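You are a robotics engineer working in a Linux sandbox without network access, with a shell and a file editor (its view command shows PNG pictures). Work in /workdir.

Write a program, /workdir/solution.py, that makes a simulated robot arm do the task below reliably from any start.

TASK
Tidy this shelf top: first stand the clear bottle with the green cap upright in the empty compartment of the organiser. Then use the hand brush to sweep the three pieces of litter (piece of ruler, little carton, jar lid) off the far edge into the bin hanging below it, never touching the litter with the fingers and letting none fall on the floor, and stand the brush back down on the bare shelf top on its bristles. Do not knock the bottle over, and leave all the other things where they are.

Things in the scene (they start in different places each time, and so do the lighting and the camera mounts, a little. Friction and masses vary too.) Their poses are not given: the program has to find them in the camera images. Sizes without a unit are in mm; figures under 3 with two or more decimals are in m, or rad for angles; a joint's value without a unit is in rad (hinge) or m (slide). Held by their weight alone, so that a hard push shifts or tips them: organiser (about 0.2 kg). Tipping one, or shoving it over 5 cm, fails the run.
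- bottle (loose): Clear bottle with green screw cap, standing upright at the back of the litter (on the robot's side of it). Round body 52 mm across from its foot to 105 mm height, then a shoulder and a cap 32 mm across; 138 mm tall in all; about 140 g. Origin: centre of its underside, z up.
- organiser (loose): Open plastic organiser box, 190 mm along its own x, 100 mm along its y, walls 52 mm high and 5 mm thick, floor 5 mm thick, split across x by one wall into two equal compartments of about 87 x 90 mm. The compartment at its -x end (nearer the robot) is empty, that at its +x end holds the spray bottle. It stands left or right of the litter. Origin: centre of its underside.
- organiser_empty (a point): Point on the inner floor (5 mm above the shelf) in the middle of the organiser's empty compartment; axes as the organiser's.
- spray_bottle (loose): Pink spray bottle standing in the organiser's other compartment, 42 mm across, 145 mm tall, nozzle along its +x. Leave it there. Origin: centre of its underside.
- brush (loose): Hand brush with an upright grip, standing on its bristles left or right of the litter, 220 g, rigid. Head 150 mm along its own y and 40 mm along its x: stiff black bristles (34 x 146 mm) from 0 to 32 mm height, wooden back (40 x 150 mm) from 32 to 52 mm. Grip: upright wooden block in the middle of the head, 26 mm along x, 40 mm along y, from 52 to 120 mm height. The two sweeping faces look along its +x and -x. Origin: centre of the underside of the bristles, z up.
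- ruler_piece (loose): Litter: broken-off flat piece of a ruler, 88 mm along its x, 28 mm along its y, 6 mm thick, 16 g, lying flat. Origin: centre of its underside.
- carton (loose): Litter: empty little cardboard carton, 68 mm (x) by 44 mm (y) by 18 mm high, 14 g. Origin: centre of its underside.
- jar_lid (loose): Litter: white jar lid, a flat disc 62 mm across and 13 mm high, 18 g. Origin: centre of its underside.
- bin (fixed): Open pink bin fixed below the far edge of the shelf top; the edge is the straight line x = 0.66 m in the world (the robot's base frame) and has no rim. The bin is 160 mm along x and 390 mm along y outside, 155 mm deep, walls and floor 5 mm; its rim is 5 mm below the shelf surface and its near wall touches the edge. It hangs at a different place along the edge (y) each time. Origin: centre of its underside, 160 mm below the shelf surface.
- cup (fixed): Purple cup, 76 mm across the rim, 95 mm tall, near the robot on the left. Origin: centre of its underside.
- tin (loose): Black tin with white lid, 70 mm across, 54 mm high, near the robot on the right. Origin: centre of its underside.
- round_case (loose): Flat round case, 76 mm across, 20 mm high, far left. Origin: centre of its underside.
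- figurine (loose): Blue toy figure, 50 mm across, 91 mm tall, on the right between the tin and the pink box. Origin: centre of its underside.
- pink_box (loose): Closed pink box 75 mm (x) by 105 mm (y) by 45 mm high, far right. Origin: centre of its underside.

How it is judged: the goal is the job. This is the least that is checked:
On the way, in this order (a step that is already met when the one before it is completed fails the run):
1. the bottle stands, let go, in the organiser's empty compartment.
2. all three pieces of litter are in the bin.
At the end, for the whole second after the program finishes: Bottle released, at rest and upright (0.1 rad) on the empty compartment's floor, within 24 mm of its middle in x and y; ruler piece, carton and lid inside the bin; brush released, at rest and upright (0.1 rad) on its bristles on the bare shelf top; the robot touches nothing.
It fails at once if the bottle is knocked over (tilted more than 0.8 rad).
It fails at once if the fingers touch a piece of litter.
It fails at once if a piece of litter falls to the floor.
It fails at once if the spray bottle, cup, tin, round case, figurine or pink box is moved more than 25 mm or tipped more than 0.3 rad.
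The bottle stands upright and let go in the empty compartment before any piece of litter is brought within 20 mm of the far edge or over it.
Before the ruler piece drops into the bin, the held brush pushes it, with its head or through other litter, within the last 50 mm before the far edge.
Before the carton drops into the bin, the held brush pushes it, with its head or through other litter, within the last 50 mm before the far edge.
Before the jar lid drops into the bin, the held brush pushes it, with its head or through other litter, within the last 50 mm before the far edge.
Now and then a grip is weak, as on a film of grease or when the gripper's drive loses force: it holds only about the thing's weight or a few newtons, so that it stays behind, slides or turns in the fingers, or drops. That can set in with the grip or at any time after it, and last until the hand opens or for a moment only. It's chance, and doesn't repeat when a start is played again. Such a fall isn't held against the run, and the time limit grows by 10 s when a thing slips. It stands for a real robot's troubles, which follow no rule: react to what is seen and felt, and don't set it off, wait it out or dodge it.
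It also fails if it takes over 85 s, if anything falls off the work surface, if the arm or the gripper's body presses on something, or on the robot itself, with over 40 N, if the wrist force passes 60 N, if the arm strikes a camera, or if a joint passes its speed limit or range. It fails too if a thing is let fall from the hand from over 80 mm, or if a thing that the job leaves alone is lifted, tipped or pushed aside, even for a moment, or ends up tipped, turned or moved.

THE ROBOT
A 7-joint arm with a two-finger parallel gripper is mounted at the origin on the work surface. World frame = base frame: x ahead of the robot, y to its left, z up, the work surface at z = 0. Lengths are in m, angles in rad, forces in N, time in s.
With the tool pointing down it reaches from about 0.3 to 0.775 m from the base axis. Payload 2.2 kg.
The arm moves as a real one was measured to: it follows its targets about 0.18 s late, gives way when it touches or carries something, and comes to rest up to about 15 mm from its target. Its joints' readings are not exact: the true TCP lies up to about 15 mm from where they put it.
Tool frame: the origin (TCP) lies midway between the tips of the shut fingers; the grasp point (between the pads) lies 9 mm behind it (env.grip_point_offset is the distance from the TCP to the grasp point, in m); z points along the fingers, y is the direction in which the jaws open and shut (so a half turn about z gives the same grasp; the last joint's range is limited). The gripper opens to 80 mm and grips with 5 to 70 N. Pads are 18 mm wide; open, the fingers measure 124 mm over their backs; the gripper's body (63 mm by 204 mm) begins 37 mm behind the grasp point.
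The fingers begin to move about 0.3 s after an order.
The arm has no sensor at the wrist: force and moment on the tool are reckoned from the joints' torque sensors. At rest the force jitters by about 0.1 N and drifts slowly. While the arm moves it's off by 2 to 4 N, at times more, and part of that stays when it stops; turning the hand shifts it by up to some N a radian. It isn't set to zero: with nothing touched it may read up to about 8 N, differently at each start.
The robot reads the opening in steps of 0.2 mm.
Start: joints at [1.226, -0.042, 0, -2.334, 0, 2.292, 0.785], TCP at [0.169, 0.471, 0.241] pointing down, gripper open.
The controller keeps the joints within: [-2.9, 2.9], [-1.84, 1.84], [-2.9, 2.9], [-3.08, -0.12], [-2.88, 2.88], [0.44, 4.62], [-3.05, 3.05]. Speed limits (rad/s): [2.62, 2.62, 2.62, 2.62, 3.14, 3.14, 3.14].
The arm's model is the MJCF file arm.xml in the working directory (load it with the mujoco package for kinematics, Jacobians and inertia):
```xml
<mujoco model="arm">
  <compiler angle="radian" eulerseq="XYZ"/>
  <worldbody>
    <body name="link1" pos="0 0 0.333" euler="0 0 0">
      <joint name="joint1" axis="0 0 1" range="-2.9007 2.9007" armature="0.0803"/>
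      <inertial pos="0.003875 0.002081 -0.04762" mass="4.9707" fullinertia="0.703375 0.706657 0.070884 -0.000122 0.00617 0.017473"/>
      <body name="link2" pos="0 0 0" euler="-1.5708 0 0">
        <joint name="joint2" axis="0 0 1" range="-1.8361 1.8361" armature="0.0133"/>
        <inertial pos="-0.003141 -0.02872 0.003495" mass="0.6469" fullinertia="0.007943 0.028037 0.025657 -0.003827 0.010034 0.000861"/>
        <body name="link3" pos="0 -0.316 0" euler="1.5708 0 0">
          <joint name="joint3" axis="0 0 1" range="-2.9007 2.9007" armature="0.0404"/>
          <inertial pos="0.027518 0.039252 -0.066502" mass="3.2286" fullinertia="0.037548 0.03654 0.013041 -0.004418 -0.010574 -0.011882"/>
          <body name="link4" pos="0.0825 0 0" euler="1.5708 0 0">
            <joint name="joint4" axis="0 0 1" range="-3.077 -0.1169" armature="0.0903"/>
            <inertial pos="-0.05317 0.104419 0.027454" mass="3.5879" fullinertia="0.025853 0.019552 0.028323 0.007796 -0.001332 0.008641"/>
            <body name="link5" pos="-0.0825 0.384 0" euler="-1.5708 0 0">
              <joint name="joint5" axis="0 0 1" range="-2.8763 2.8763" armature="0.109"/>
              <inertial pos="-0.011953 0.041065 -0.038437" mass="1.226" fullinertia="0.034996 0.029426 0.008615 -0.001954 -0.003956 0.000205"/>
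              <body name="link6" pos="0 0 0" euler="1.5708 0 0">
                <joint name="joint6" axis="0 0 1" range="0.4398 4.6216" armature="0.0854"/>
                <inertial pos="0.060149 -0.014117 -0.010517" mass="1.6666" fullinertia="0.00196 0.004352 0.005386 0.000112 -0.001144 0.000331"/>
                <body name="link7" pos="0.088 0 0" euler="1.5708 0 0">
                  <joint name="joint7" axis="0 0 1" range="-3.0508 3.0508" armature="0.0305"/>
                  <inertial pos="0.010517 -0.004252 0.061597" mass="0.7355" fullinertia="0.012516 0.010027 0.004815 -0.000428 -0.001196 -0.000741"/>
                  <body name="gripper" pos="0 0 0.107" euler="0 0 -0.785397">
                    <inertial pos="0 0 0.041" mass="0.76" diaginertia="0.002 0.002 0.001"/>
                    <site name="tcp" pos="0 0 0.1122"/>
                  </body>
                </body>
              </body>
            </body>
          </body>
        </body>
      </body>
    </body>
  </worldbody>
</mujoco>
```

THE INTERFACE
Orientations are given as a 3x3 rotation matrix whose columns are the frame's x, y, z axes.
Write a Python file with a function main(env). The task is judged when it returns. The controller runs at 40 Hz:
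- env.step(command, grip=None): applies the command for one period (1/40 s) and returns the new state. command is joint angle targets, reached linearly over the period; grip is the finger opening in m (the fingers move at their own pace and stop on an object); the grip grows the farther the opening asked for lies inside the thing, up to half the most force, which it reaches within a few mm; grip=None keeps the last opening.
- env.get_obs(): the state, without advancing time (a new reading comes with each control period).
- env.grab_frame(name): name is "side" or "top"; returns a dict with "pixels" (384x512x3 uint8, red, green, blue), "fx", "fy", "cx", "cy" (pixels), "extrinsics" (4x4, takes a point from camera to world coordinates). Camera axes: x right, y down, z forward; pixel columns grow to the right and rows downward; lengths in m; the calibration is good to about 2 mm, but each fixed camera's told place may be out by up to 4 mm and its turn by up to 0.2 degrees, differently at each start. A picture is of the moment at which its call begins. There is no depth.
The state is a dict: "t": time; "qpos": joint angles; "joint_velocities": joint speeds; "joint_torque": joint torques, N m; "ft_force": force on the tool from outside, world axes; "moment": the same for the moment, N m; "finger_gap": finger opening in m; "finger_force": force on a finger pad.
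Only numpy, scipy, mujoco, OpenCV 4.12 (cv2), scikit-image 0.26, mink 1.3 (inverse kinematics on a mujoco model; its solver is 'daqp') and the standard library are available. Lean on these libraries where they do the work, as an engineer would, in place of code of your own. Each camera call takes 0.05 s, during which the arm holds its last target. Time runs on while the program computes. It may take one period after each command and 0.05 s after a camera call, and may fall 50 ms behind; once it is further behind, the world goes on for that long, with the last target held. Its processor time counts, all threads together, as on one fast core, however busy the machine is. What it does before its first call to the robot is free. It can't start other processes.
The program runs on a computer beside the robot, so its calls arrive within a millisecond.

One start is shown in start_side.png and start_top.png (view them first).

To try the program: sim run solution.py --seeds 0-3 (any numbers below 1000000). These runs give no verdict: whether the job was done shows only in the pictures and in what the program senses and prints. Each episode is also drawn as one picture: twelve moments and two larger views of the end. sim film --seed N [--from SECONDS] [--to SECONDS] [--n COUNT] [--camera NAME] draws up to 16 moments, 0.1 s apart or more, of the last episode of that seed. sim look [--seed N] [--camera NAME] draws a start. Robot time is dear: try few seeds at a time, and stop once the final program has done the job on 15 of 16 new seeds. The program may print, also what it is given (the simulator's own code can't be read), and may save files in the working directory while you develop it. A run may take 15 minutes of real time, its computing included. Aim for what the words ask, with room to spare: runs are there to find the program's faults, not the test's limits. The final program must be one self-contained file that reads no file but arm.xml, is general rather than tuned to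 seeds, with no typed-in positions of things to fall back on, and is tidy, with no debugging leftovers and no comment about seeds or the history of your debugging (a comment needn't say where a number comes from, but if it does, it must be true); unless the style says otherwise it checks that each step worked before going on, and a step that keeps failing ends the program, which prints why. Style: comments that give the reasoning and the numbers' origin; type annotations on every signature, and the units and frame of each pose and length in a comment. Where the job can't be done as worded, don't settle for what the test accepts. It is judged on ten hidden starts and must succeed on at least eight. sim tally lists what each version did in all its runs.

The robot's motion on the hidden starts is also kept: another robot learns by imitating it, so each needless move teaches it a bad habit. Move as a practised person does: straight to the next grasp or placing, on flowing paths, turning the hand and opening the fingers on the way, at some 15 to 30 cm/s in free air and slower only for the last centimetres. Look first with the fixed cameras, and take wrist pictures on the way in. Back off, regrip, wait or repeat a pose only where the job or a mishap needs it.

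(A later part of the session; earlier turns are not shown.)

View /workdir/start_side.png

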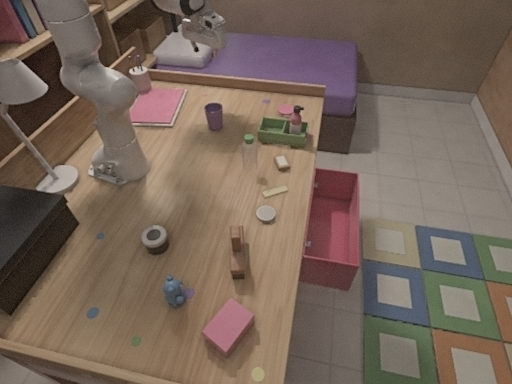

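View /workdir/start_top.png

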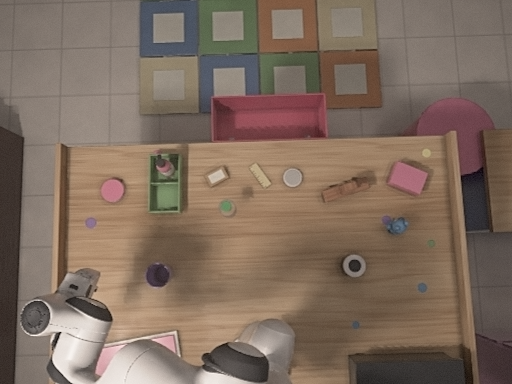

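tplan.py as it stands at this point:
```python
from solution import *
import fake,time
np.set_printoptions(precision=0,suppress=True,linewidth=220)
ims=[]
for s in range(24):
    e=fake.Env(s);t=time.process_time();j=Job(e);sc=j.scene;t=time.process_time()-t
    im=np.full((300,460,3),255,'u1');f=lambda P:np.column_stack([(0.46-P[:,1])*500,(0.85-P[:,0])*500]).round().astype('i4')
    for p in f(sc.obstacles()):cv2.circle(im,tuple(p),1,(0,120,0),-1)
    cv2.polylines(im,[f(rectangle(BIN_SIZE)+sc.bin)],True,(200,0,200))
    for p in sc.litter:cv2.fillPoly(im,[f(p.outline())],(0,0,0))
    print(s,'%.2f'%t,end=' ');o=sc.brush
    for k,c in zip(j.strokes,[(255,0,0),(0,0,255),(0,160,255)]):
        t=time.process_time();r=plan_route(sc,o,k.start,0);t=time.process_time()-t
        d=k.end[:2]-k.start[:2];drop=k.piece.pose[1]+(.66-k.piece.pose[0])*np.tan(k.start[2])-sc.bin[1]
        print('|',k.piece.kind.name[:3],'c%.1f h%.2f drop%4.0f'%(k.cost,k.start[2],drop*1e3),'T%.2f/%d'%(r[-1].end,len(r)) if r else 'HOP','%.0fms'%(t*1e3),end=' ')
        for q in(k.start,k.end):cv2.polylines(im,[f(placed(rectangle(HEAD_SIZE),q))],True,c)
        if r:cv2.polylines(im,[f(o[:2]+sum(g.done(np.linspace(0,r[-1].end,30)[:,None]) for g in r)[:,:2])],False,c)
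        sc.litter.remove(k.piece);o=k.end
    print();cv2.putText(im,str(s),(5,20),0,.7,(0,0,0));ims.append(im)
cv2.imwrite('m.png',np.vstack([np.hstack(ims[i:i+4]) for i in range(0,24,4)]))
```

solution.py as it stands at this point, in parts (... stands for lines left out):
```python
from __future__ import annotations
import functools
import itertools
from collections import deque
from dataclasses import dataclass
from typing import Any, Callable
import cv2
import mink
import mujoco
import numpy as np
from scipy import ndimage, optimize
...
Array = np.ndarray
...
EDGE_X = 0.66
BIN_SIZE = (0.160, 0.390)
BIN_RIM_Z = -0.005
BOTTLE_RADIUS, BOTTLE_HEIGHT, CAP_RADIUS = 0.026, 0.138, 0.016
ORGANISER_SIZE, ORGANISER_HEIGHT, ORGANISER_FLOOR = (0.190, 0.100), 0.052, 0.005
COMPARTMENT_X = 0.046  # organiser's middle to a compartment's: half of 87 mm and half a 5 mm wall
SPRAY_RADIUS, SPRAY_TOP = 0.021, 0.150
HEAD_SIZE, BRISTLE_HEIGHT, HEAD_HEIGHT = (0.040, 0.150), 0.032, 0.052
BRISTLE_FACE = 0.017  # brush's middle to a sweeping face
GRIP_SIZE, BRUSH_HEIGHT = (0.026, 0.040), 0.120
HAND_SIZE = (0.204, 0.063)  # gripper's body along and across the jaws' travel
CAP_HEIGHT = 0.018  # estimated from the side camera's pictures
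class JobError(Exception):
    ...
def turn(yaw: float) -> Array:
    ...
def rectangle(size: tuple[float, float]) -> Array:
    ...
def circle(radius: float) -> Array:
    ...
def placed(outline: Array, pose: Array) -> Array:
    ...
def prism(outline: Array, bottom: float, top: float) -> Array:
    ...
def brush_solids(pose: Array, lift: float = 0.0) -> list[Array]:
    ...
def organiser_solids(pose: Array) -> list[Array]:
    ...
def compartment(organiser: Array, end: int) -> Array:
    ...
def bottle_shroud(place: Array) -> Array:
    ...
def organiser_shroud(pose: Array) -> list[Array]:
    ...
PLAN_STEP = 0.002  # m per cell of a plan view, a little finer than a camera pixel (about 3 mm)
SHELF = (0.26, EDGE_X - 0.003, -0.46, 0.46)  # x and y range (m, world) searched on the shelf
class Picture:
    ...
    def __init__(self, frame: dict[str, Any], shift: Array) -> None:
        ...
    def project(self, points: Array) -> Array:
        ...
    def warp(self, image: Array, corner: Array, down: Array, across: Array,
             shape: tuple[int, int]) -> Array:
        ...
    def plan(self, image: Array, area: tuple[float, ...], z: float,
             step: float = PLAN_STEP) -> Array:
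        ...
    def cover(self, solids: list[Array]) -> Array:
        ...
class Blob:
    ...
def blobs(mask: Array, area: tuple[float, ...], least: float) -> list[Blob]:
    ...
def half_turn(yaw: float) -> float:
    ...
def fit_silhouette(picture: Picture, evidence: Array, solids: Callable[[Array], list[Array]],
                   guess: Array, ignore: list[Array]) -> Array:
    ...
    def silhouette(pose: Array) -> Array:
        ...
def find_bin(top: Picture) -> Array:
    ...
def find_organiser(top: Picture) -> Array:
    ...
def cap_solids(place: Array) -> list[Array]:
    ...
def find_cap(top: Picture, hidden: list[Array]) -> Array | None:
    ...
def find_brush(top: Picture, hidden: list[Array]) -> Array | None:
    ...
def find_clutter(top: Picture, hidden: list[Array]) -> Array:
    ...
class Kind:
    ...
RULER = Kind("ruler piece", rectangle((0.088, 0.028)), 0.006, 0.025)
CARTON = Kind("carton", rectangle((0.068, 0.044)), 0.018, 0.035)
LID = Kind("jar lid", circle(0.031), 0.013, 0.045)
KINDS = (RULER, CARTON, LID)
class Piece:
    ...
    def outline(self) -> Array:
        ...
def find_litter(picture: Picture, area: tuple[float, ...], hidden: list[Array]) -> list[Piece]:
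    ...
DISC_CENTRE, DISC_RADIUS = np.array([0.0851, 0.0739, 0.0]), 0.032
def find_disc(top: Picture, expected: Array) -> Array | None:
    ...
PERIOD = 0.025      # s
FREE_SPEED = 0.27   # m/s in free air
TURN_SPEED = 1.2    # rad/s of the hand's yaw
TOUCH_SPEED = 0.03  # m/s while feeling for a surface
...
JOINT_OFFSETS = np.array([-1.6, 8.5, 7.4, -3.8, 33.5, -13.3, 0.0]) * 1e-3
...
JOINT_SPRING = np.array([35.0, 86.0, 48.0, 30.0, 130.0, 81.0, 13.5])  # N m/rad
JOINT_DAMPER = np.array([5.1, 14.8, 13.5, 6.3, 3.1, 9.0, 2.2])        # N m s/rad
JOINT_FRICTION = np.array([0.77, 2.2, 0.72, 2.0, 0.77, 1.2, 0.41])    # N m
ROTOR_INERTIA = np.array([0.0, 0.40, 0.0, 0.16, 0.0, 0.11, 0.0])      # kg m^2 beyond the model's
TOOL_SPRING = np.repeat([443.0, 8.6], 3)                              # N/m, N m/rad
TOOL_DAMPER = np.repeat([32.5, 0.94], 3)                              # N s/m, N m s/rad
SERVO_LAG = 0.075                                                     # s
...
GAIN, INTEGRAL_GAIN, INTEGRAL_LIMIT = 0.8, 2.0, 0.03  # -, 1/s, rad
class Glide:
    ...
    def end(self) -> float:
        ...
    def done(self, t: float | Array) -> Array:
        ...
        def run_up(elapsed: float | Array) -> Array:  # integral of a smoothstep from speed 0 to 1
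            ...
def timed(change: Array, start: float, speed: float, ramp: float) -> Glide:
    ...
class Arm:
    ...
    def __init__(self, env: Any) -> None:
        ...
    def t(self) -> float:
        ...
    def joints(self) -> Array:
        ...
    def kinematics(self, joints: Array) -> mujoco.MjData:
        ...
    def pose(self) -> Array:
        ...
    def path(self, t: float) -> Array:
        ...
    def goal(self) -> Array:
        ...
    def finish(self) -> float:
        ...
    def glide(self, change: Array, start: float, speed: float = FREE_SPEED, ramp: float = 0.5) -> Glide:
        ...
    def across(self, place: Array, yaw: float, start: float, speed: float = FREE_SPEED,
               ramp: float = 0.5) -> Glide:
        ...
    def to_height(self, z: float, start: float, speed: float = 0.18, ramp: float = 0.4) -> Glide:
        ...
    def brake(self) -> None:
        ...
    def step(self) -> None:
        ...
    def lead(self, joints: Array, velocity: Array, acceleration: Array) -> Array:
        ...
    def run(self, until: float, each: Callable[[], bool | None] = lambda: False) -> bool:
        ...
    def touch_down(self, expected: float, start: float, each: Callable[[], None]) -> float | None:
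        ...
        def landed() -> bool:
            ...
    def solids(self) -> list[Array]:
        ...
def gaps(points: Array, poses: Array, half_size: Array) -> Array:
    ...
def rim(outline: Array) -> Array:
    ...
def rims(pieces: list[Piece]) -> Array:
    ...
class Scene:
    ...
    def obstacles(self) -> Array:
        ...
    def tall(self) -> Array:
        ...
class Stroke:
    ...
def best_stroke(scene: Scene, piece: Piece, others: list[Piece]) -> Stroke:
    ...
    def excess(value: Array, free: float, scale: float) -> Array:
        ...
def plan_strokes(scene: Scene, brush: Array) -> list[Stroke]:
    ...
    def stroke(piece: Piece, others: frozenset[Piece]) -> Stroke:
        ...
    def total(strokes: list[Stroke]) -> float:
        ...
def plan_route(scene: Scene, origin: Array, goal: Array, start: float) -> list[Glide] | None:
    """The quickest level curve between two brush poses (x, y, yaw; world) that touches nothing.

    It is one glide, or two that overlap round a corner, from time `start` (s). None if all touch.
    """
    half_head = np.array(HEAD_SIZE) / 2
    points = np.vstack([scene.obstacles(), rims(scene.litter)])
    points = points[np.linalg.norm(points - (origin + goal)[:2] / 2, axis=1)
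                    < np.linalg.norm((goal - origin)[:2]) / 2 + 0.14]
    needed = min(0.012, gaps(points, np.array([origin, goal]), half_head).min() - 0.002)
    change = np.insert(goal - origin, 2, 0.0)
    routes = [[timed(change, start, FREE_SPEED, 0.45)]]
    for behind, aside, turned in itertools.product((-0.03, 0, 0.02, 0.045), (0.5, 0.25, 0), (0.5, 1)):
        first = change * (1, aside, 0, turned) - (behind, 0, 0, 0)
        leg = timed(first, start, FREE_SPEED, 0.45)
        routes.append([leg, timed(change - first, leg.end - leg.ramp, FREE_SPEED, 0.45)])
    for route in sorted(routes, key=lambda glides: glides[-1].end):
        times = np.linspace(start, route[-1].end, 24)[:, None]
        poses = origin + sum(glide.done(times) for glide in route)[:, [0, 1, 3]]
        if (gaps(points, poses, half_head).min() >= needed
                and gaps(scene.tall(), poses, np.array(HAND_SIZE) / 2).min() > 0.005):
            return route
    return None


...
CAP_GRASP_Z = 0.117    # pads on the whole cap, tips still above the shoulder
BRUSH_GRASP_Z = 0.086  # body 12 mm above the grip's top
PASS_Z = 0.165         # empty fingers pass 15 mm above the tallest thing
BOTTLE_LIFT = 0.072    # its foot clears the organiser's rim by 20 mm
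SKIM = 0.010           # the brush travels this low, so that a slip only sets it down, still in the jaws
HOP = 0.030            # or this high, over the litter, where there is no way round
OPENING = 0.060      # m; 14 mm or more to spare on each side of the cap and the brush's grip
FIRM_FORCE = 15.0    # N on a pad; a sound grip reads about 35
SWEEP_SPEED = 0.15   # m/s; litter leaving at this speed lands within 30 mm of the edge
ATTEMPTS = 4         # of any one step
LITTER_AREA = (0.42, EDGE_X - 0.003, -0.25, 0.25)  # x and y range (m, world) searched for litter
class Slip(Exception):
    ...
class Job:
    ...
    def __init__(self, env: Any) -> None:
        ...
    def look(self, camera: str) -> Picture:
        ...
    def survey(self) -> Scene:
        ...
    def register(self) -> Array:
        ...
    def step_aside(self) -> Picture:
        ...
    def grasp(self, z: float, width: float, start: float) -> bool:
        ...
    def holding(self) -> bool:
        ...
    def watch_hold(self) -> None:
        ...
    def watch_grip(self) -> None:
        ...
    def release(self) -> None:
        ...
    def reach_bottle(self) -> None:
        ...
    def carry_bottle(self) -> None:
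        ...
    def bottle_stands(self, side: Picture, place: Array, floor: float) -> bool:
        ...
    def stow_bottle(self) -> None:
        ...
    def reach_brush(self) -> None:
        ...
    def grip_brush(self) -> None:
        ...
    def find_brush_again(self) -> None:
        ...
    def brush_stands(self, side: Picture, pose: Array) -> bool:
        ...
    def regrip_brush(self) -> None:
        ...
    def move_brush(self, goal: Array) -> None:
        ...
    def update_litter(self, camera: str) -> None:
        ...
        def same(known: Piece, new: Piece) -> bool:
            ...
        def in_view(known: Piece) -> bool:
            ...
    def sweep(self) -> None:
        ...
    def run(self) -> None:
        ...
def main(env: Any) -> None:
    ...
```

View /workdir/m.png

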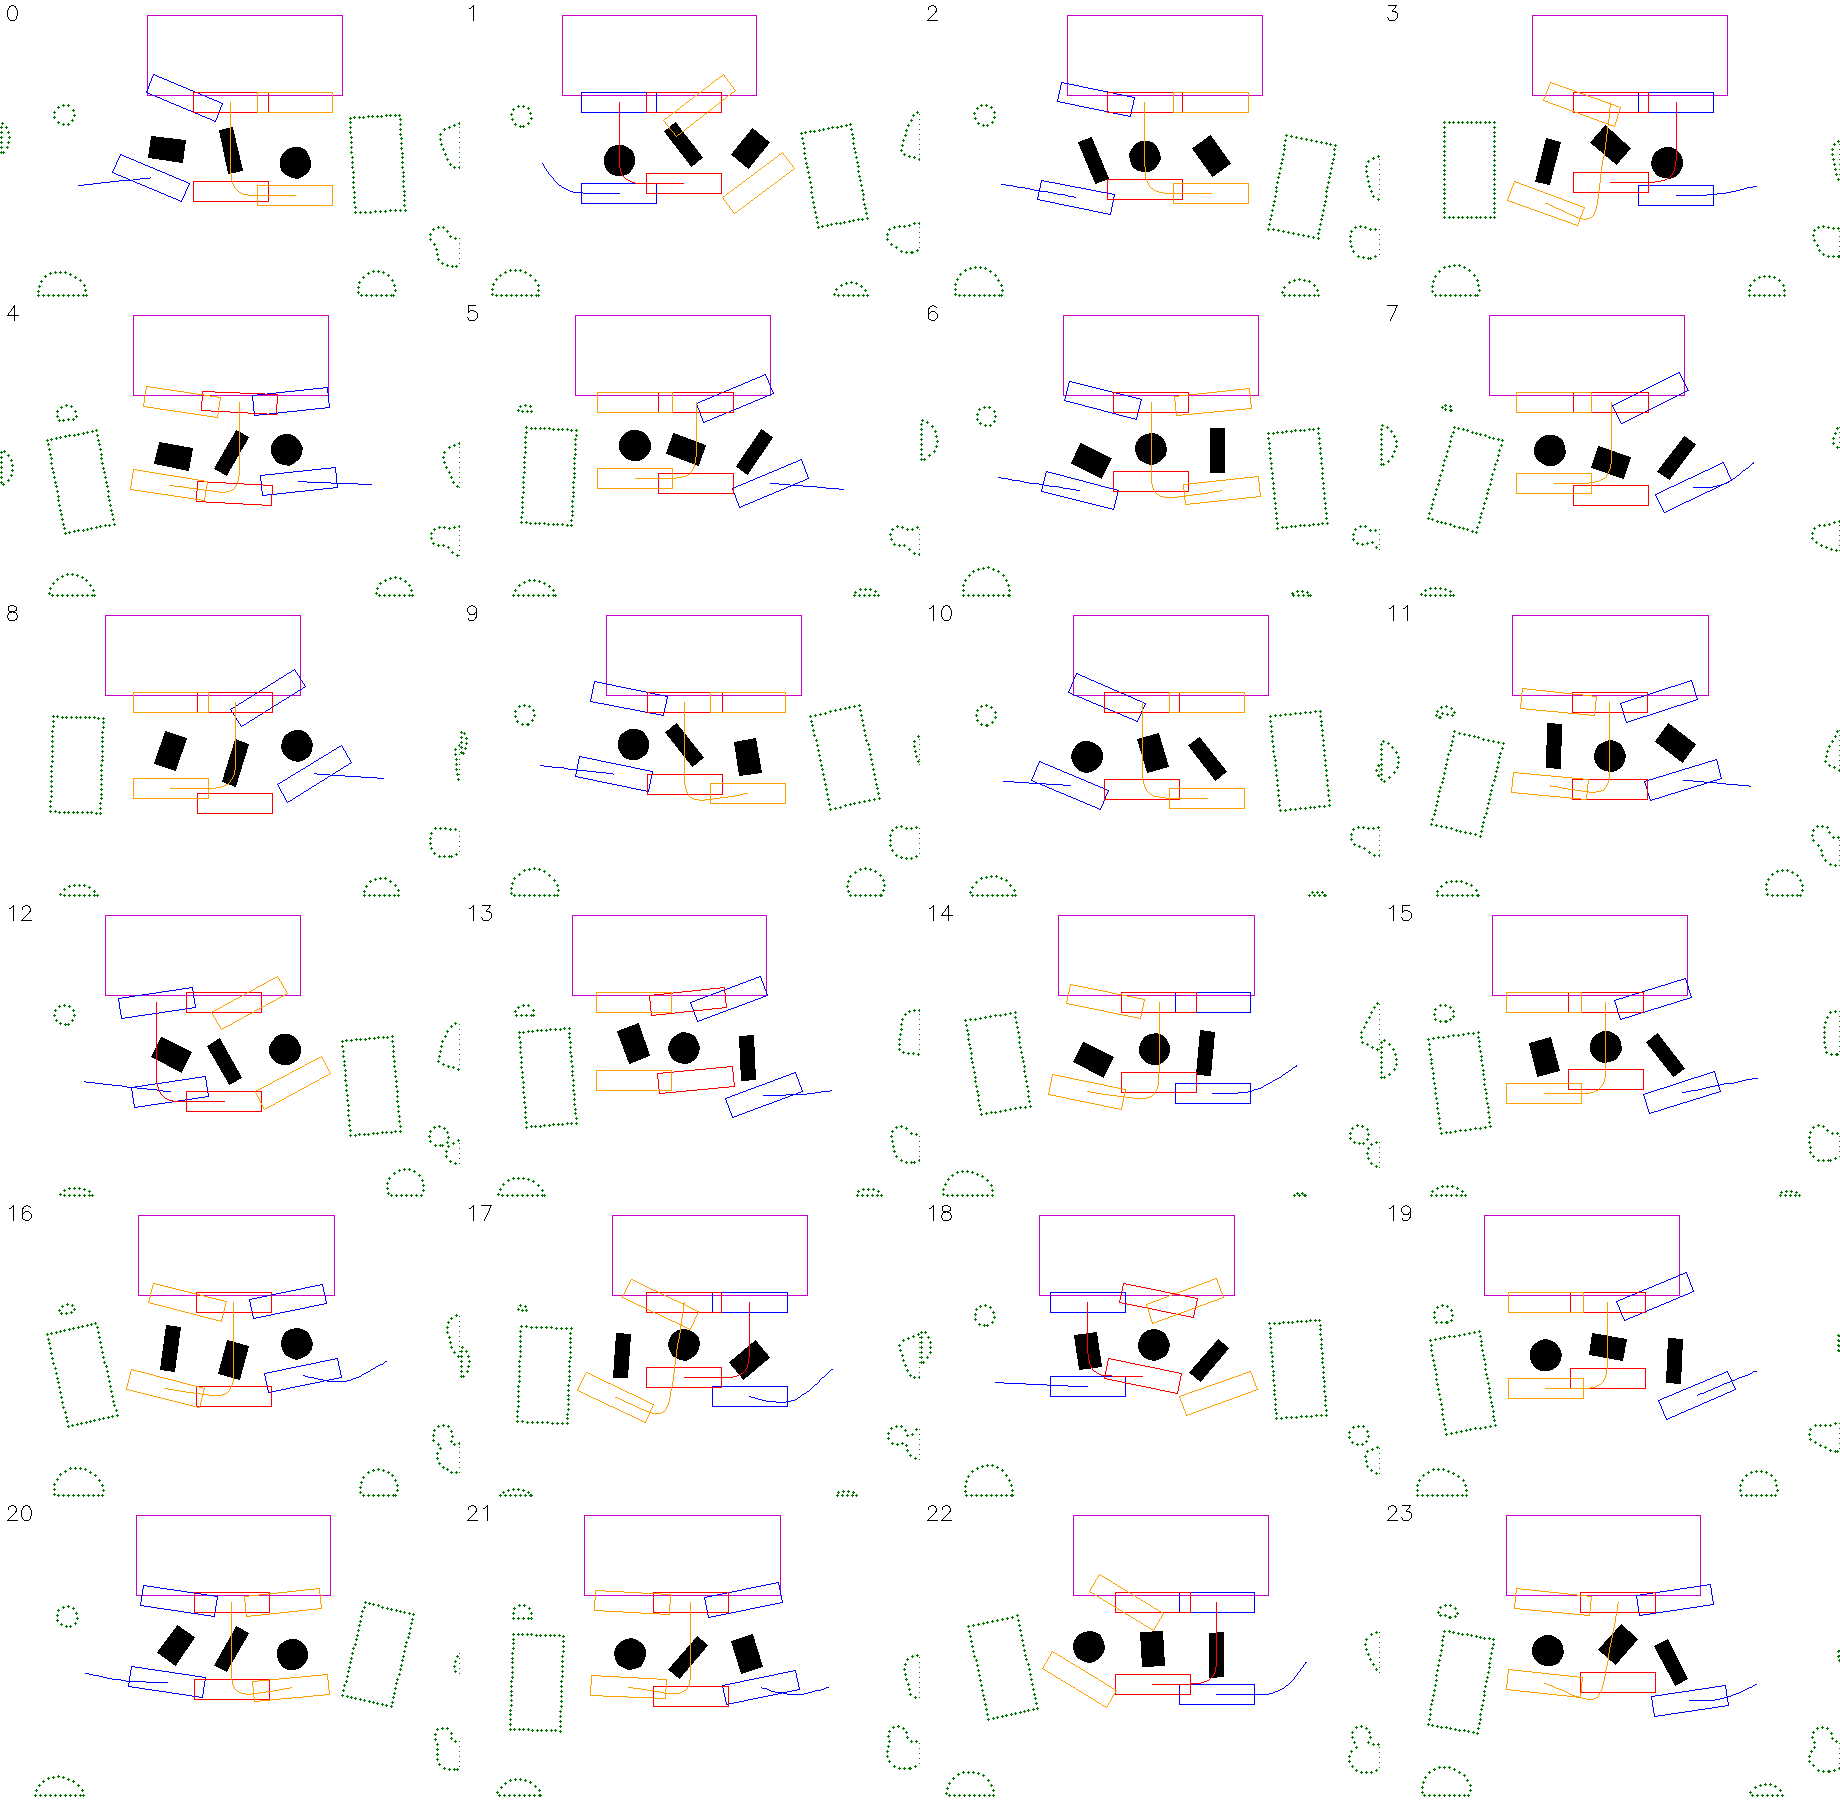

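```bash
cd /workdir; python - <<'E'
s=open('p3.py').read()
s=s.replace('''    for behind, aside, turned in itertools.product((-0.03, 0, 0.02, 0.045), (0.5, 0.25, 0), (0.5, 1)):
        first = change * (1, aside, 0, turned) - (behind, 0, 0, 0)
''','''    for behind, aside, turned in itertools.product((-0.03, 0, 0.02, 0.04, 0.06), (0.3, 0), (0.6, 0)):
        # Back out the way the brush faces, to about level with the goal, already edging towards it.
        first = (change[0] - behind) * np.array([1, np.tan(origin[2]), 0, 0])
        first += (change - first) * (0, aside, 0, turned)
''')
open('p3.py','w').write(s)
E
cat > devtail.py <<'E'

import pickle,time,sys
_main=main
FAULT=None
class Spy:
    def __init__(s,env): s.e=env;s.log=[];s.pics=[];s.job=None;s.o=None
    def get_obs(s): return s.e.get_obs()
    def step(s,c,g=None):
        if FAULT: g=FAULT(s,g)
        o=s.e.step(c,g);a=s.job.arm;s.o=o
        s.log.append((a.path(o['t']-SERVO_LAG),o,c,g,sys._getframe(3).f_code.co_name));return o
    def grab_frame(s,n):
        o=s.e.get_obs();f=s.e.grab_frame(n);s.pics.append((n,o,f));return f
def main(env):
    global print
    import builtins
    s=Spy(env);ev=[]
    def print(*a): builtins.print('[%.2f]'%env.get_obs()['t'],*a)
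    init=Job.survey
    def sv(self): s.job=self;return init(self)
    Job.survey=sv
    td=Arm.touch_down
    def td2(self,e,st,each):
        r=td(self,e,st,each);ev.append('%.1f:%s'%(self.t,None if r is None else round((r-e)*1e3,1)));return r
    Arm.touch_down=td2
    try:_main(s)
    finally:
        builtins.print('touch',*ev,'shifts',{k:(v[:2]*1e3).round(1) for k,v in s.job.shifts.items()})
        for n in('top','side'):s.grab_frame(n)
        j=s.job;fn='runs/r_%d.pkl'%s.pics[0][2]['pixels'].sum();builtins.print(fn)
        pickle.dump((s.log,s.pics,j.shifts,j.scene.organiser,j.scene.bin),open(fn,'wb'))
E
cat > go.sh <<'E'
cat p1.py p2.py p3.py > solution.py; cat solution.py devtail.py $2 > dev.py; mkdir -p runs
sim run dev.py --seeds $1 > run.log; cat run.log
python - <<'P'
import re,os
for b in re.split(r'\n(?=seed )',open('run.log').read()):
    m=re.search(r'runs/r_\d+.pkl',b)
    if m: os.rename(m[0],'runs/s%s.pkl'%re.match(r'seed (\d+)',b)[1])
P
E
cat p1.py p2.py p3.py > solution.py; OMP_NUM_THREADS=1 python tplan.py | grep -c HOP; bash go.sh 0-1
```

```text
9
seed 0: ran (25.22 s)
  peaks (forces smoothed over 0.04 s; joint_speed as a share of its limit): {'wrist_N': 6.1, 'joint_speed': 0.39}
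  printed:
    [23.82] Done: bottle in the organiser, no litter left on the shelf, brush standing.
    touch 6.2:-1.1 12.1:-0.7 15.8:-0.2 19.4:-0.1 22.4:-0.1 shifts {'top': array([-4.8, -1.2]), 'side': array([ 0.5, -0.9])}
    runs/r_70394658.pkl
seed 1: ran (25.17 s)
  peaks (forces smoothed over 0.04 s; joint_speed as a share of its limit): {'wrist_N': 6.64, 'joint_speed': 0.39}
  printed:
    [23.77] Done: bottle in the organiser, no litter left on the shelf, brush standing.
    touch 6.1:-1.3 12.2:-0.7 15.6:-0.3 19.2:0.0 22.4:-0.0 shifts {'top': array([ 2. , -6.8]), 'side': array([-2.9,  4.1])}
    runs/r_70161618.pkl
seed 0 drawn, picture: /workdir/pics/film_35_0.png
seed 1 drawn, picture: /workdir/pics/film_35_1.png
2 run
```

View /workdir/pics/film_35_1.png

```bash
cd /workdir; OMP_NUM_THREADS=1 python tplan.py | grep HOP; cat > plot.py <<'E'
from solution import *
import pickle,sys
m=mujoco.MjModel.from_xml_path('arm.xml');d=mujoco.MjData(m)
def fk(q):
    d.qpos[:]=q+JOINT_OFFSETS;mujoco.mj_kinematics(m,d);t=d.site(0);return np.r_[t.xpos,np.arctan2(t.xmat[4],t.xmat[1])]
def load(s):
    log,pics,sh,org,b=pickle.load(open(f'runs/s{s}.pkl','rb'))
    return log,pics,sh,org,b
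if __name__=='__main__':
    log,pics,*_=load(sys.argv[1]);t=np.array([l[1]['t'] for l in log]);P=np.array([fk(l[1]['qpos']) for l in log]);R=np.array([l[0] for l in log]);F=np.array([l[1]['ft_force'] for l in log])
    v=np.r_[0,np.linalg.norm(np.diff(P[:,:3],axis=0),axis=1)/np.diff(t)]
    rows=[('xy',P[:,:2],-.35,.7),('z',P[:,2:3],.08,.2),('speed',v[:,None],0,.4),('err mm',(P-R)[:,:3]*1e3,-5,5),('F',F-F[0],-10,10),('gap,ff',np.array([[l[1]['finger_gap']*1e3,l[1]['finger_force']] for l in log]),0,80)]
    W=1800;H=200;im=np.full((H*len(rows),W,3),255,'u1');X=t/t[-1]*(W-1)
    for s in range(int(t[-1])+1):x=int(s/t[-1]*W);im[:,x]=225;cv2.putText(im,str(s),(x,H*len(rows)-4),0,.4,(0,0,0))
    for i,(n,Y,a,b) in enumerate(rows):
        im[i*H]=0;cv2.putText(im,f'{n} {a}..{b}',(3,i*H+14),0,.5,(0,0,0))
        if a<0:im[int(i*H+H*b/(b-a))]=200
        for y,c in zip(Y.T,[(0,0,255),(0,160,0),(255,0,0)]):cv2.polylines(im,[np.c_[X,i*H+H*(b-y.clip(a,b))/(b-a)].astype('i4')],False,c)
    cv2.imwrite('m.png',im);dt=np.diff(t);print([(round(a,2),round(b,3)) for a,b in zip(t[:-1].tolist(),dt.tolist()) if b>.03],t[0])
E
python plot.py 1
```

View /workdir/m.png

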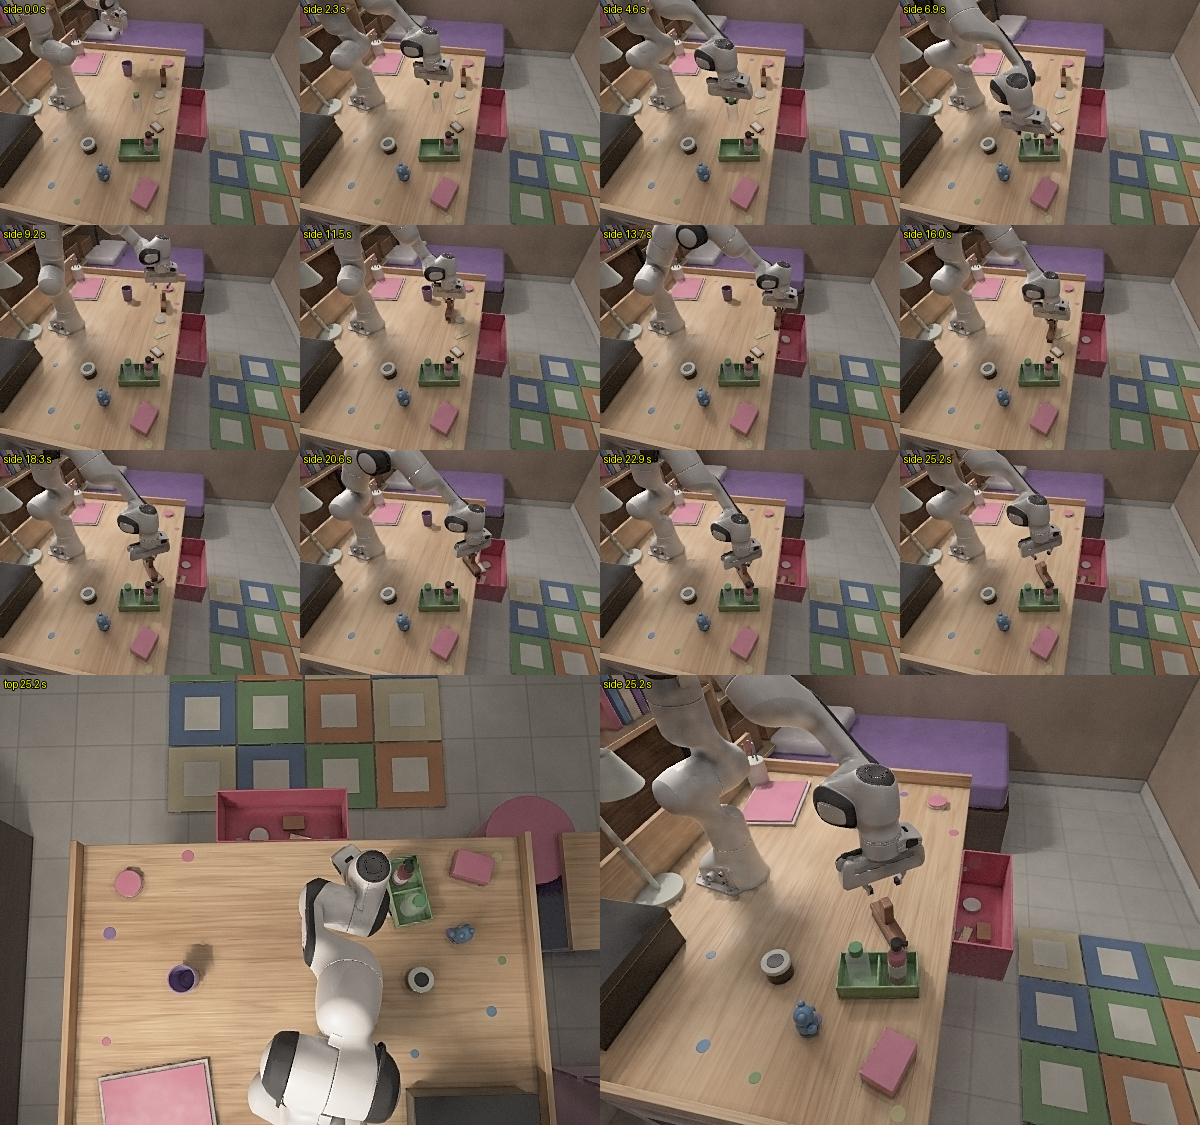

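```text
1 0.08 | jar c0.0 h0.00 drop  80 T1.18/2 1ms | rul c0.0 h0.00 drop -48 T1.52/2 1ms | car c0.7 h0.65 drop-101 HOP 2ms 
6 0.08 | car c0.2 h-0.25 drop 105 T1.06/1 1ms | jar c0.0 h0.00 drop  19 HOP 2ms | rul c0.0 h0.10 drop-103 T1.70/2 2ms 
7 0.08 | rul c1.0 h0.45 drop-119 T1.09/2 1ms | car c0.0 h0.00 drop -49 HOP 2ms | jar c0.0 h0.00 drop  74 T1.47/2 1ms 
8 0.08 | jar c2.0 h0.55 drop-128 T1.21/1 1ms | rul c0.0 h0.00 drop -66 HOP 2ms | car c0.0 h0.00 drop  64 T1.56/2 1ms 
9 0.08 | jar c1.1 h-0.20 drop 121 T1.00/1 1ms | rul c0.0 h0.00 drop  39 HOP 2ms | car c0.0 h0.00 drop -87 T1.67/2 2ms 
12 0.08 | car c0.2 h0.15 drop  80 T1.10/1 1ms | rul c0.0 h0.00 drop -44 HOP 2ms | jar c0.3 h0.50 drop-106 T1.72/2 2ms 
14 0.08 | rul c0.3 h0.00 drop -98 T1.18/2 1ms | jar c0.0 h0.00 drop   4 HOP 2ms | car c0.0 h-0.20 drop 100 T1.72/2 2ms 
19 0.08 | rul c2.0 h0.40 drop-130 T0.92/1 1ms | car c0.0 h0.00 drop -51 HOP 2ms | jar c0.0 h0.00 drop  73 T1.54/2 1ms 
23 0.08 | rul c1.1 h0.15 drop-116 T1.05/2 1ms | car c0.0 h0.00 drop -30 HOP 2ms | jar c0.0 h-0.10 drop 100 T1.67/2 2ms 
[(2.38, 0.075), (9.2, 0.075), (11.55, 0.075), (11.68, 0.075), (15.0, 0.075), (15.12, 0.075), (18.35, 0.075), (18.48, 0.075), (21.75, 0.075), (21.88, 0.075)] 0.125
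```

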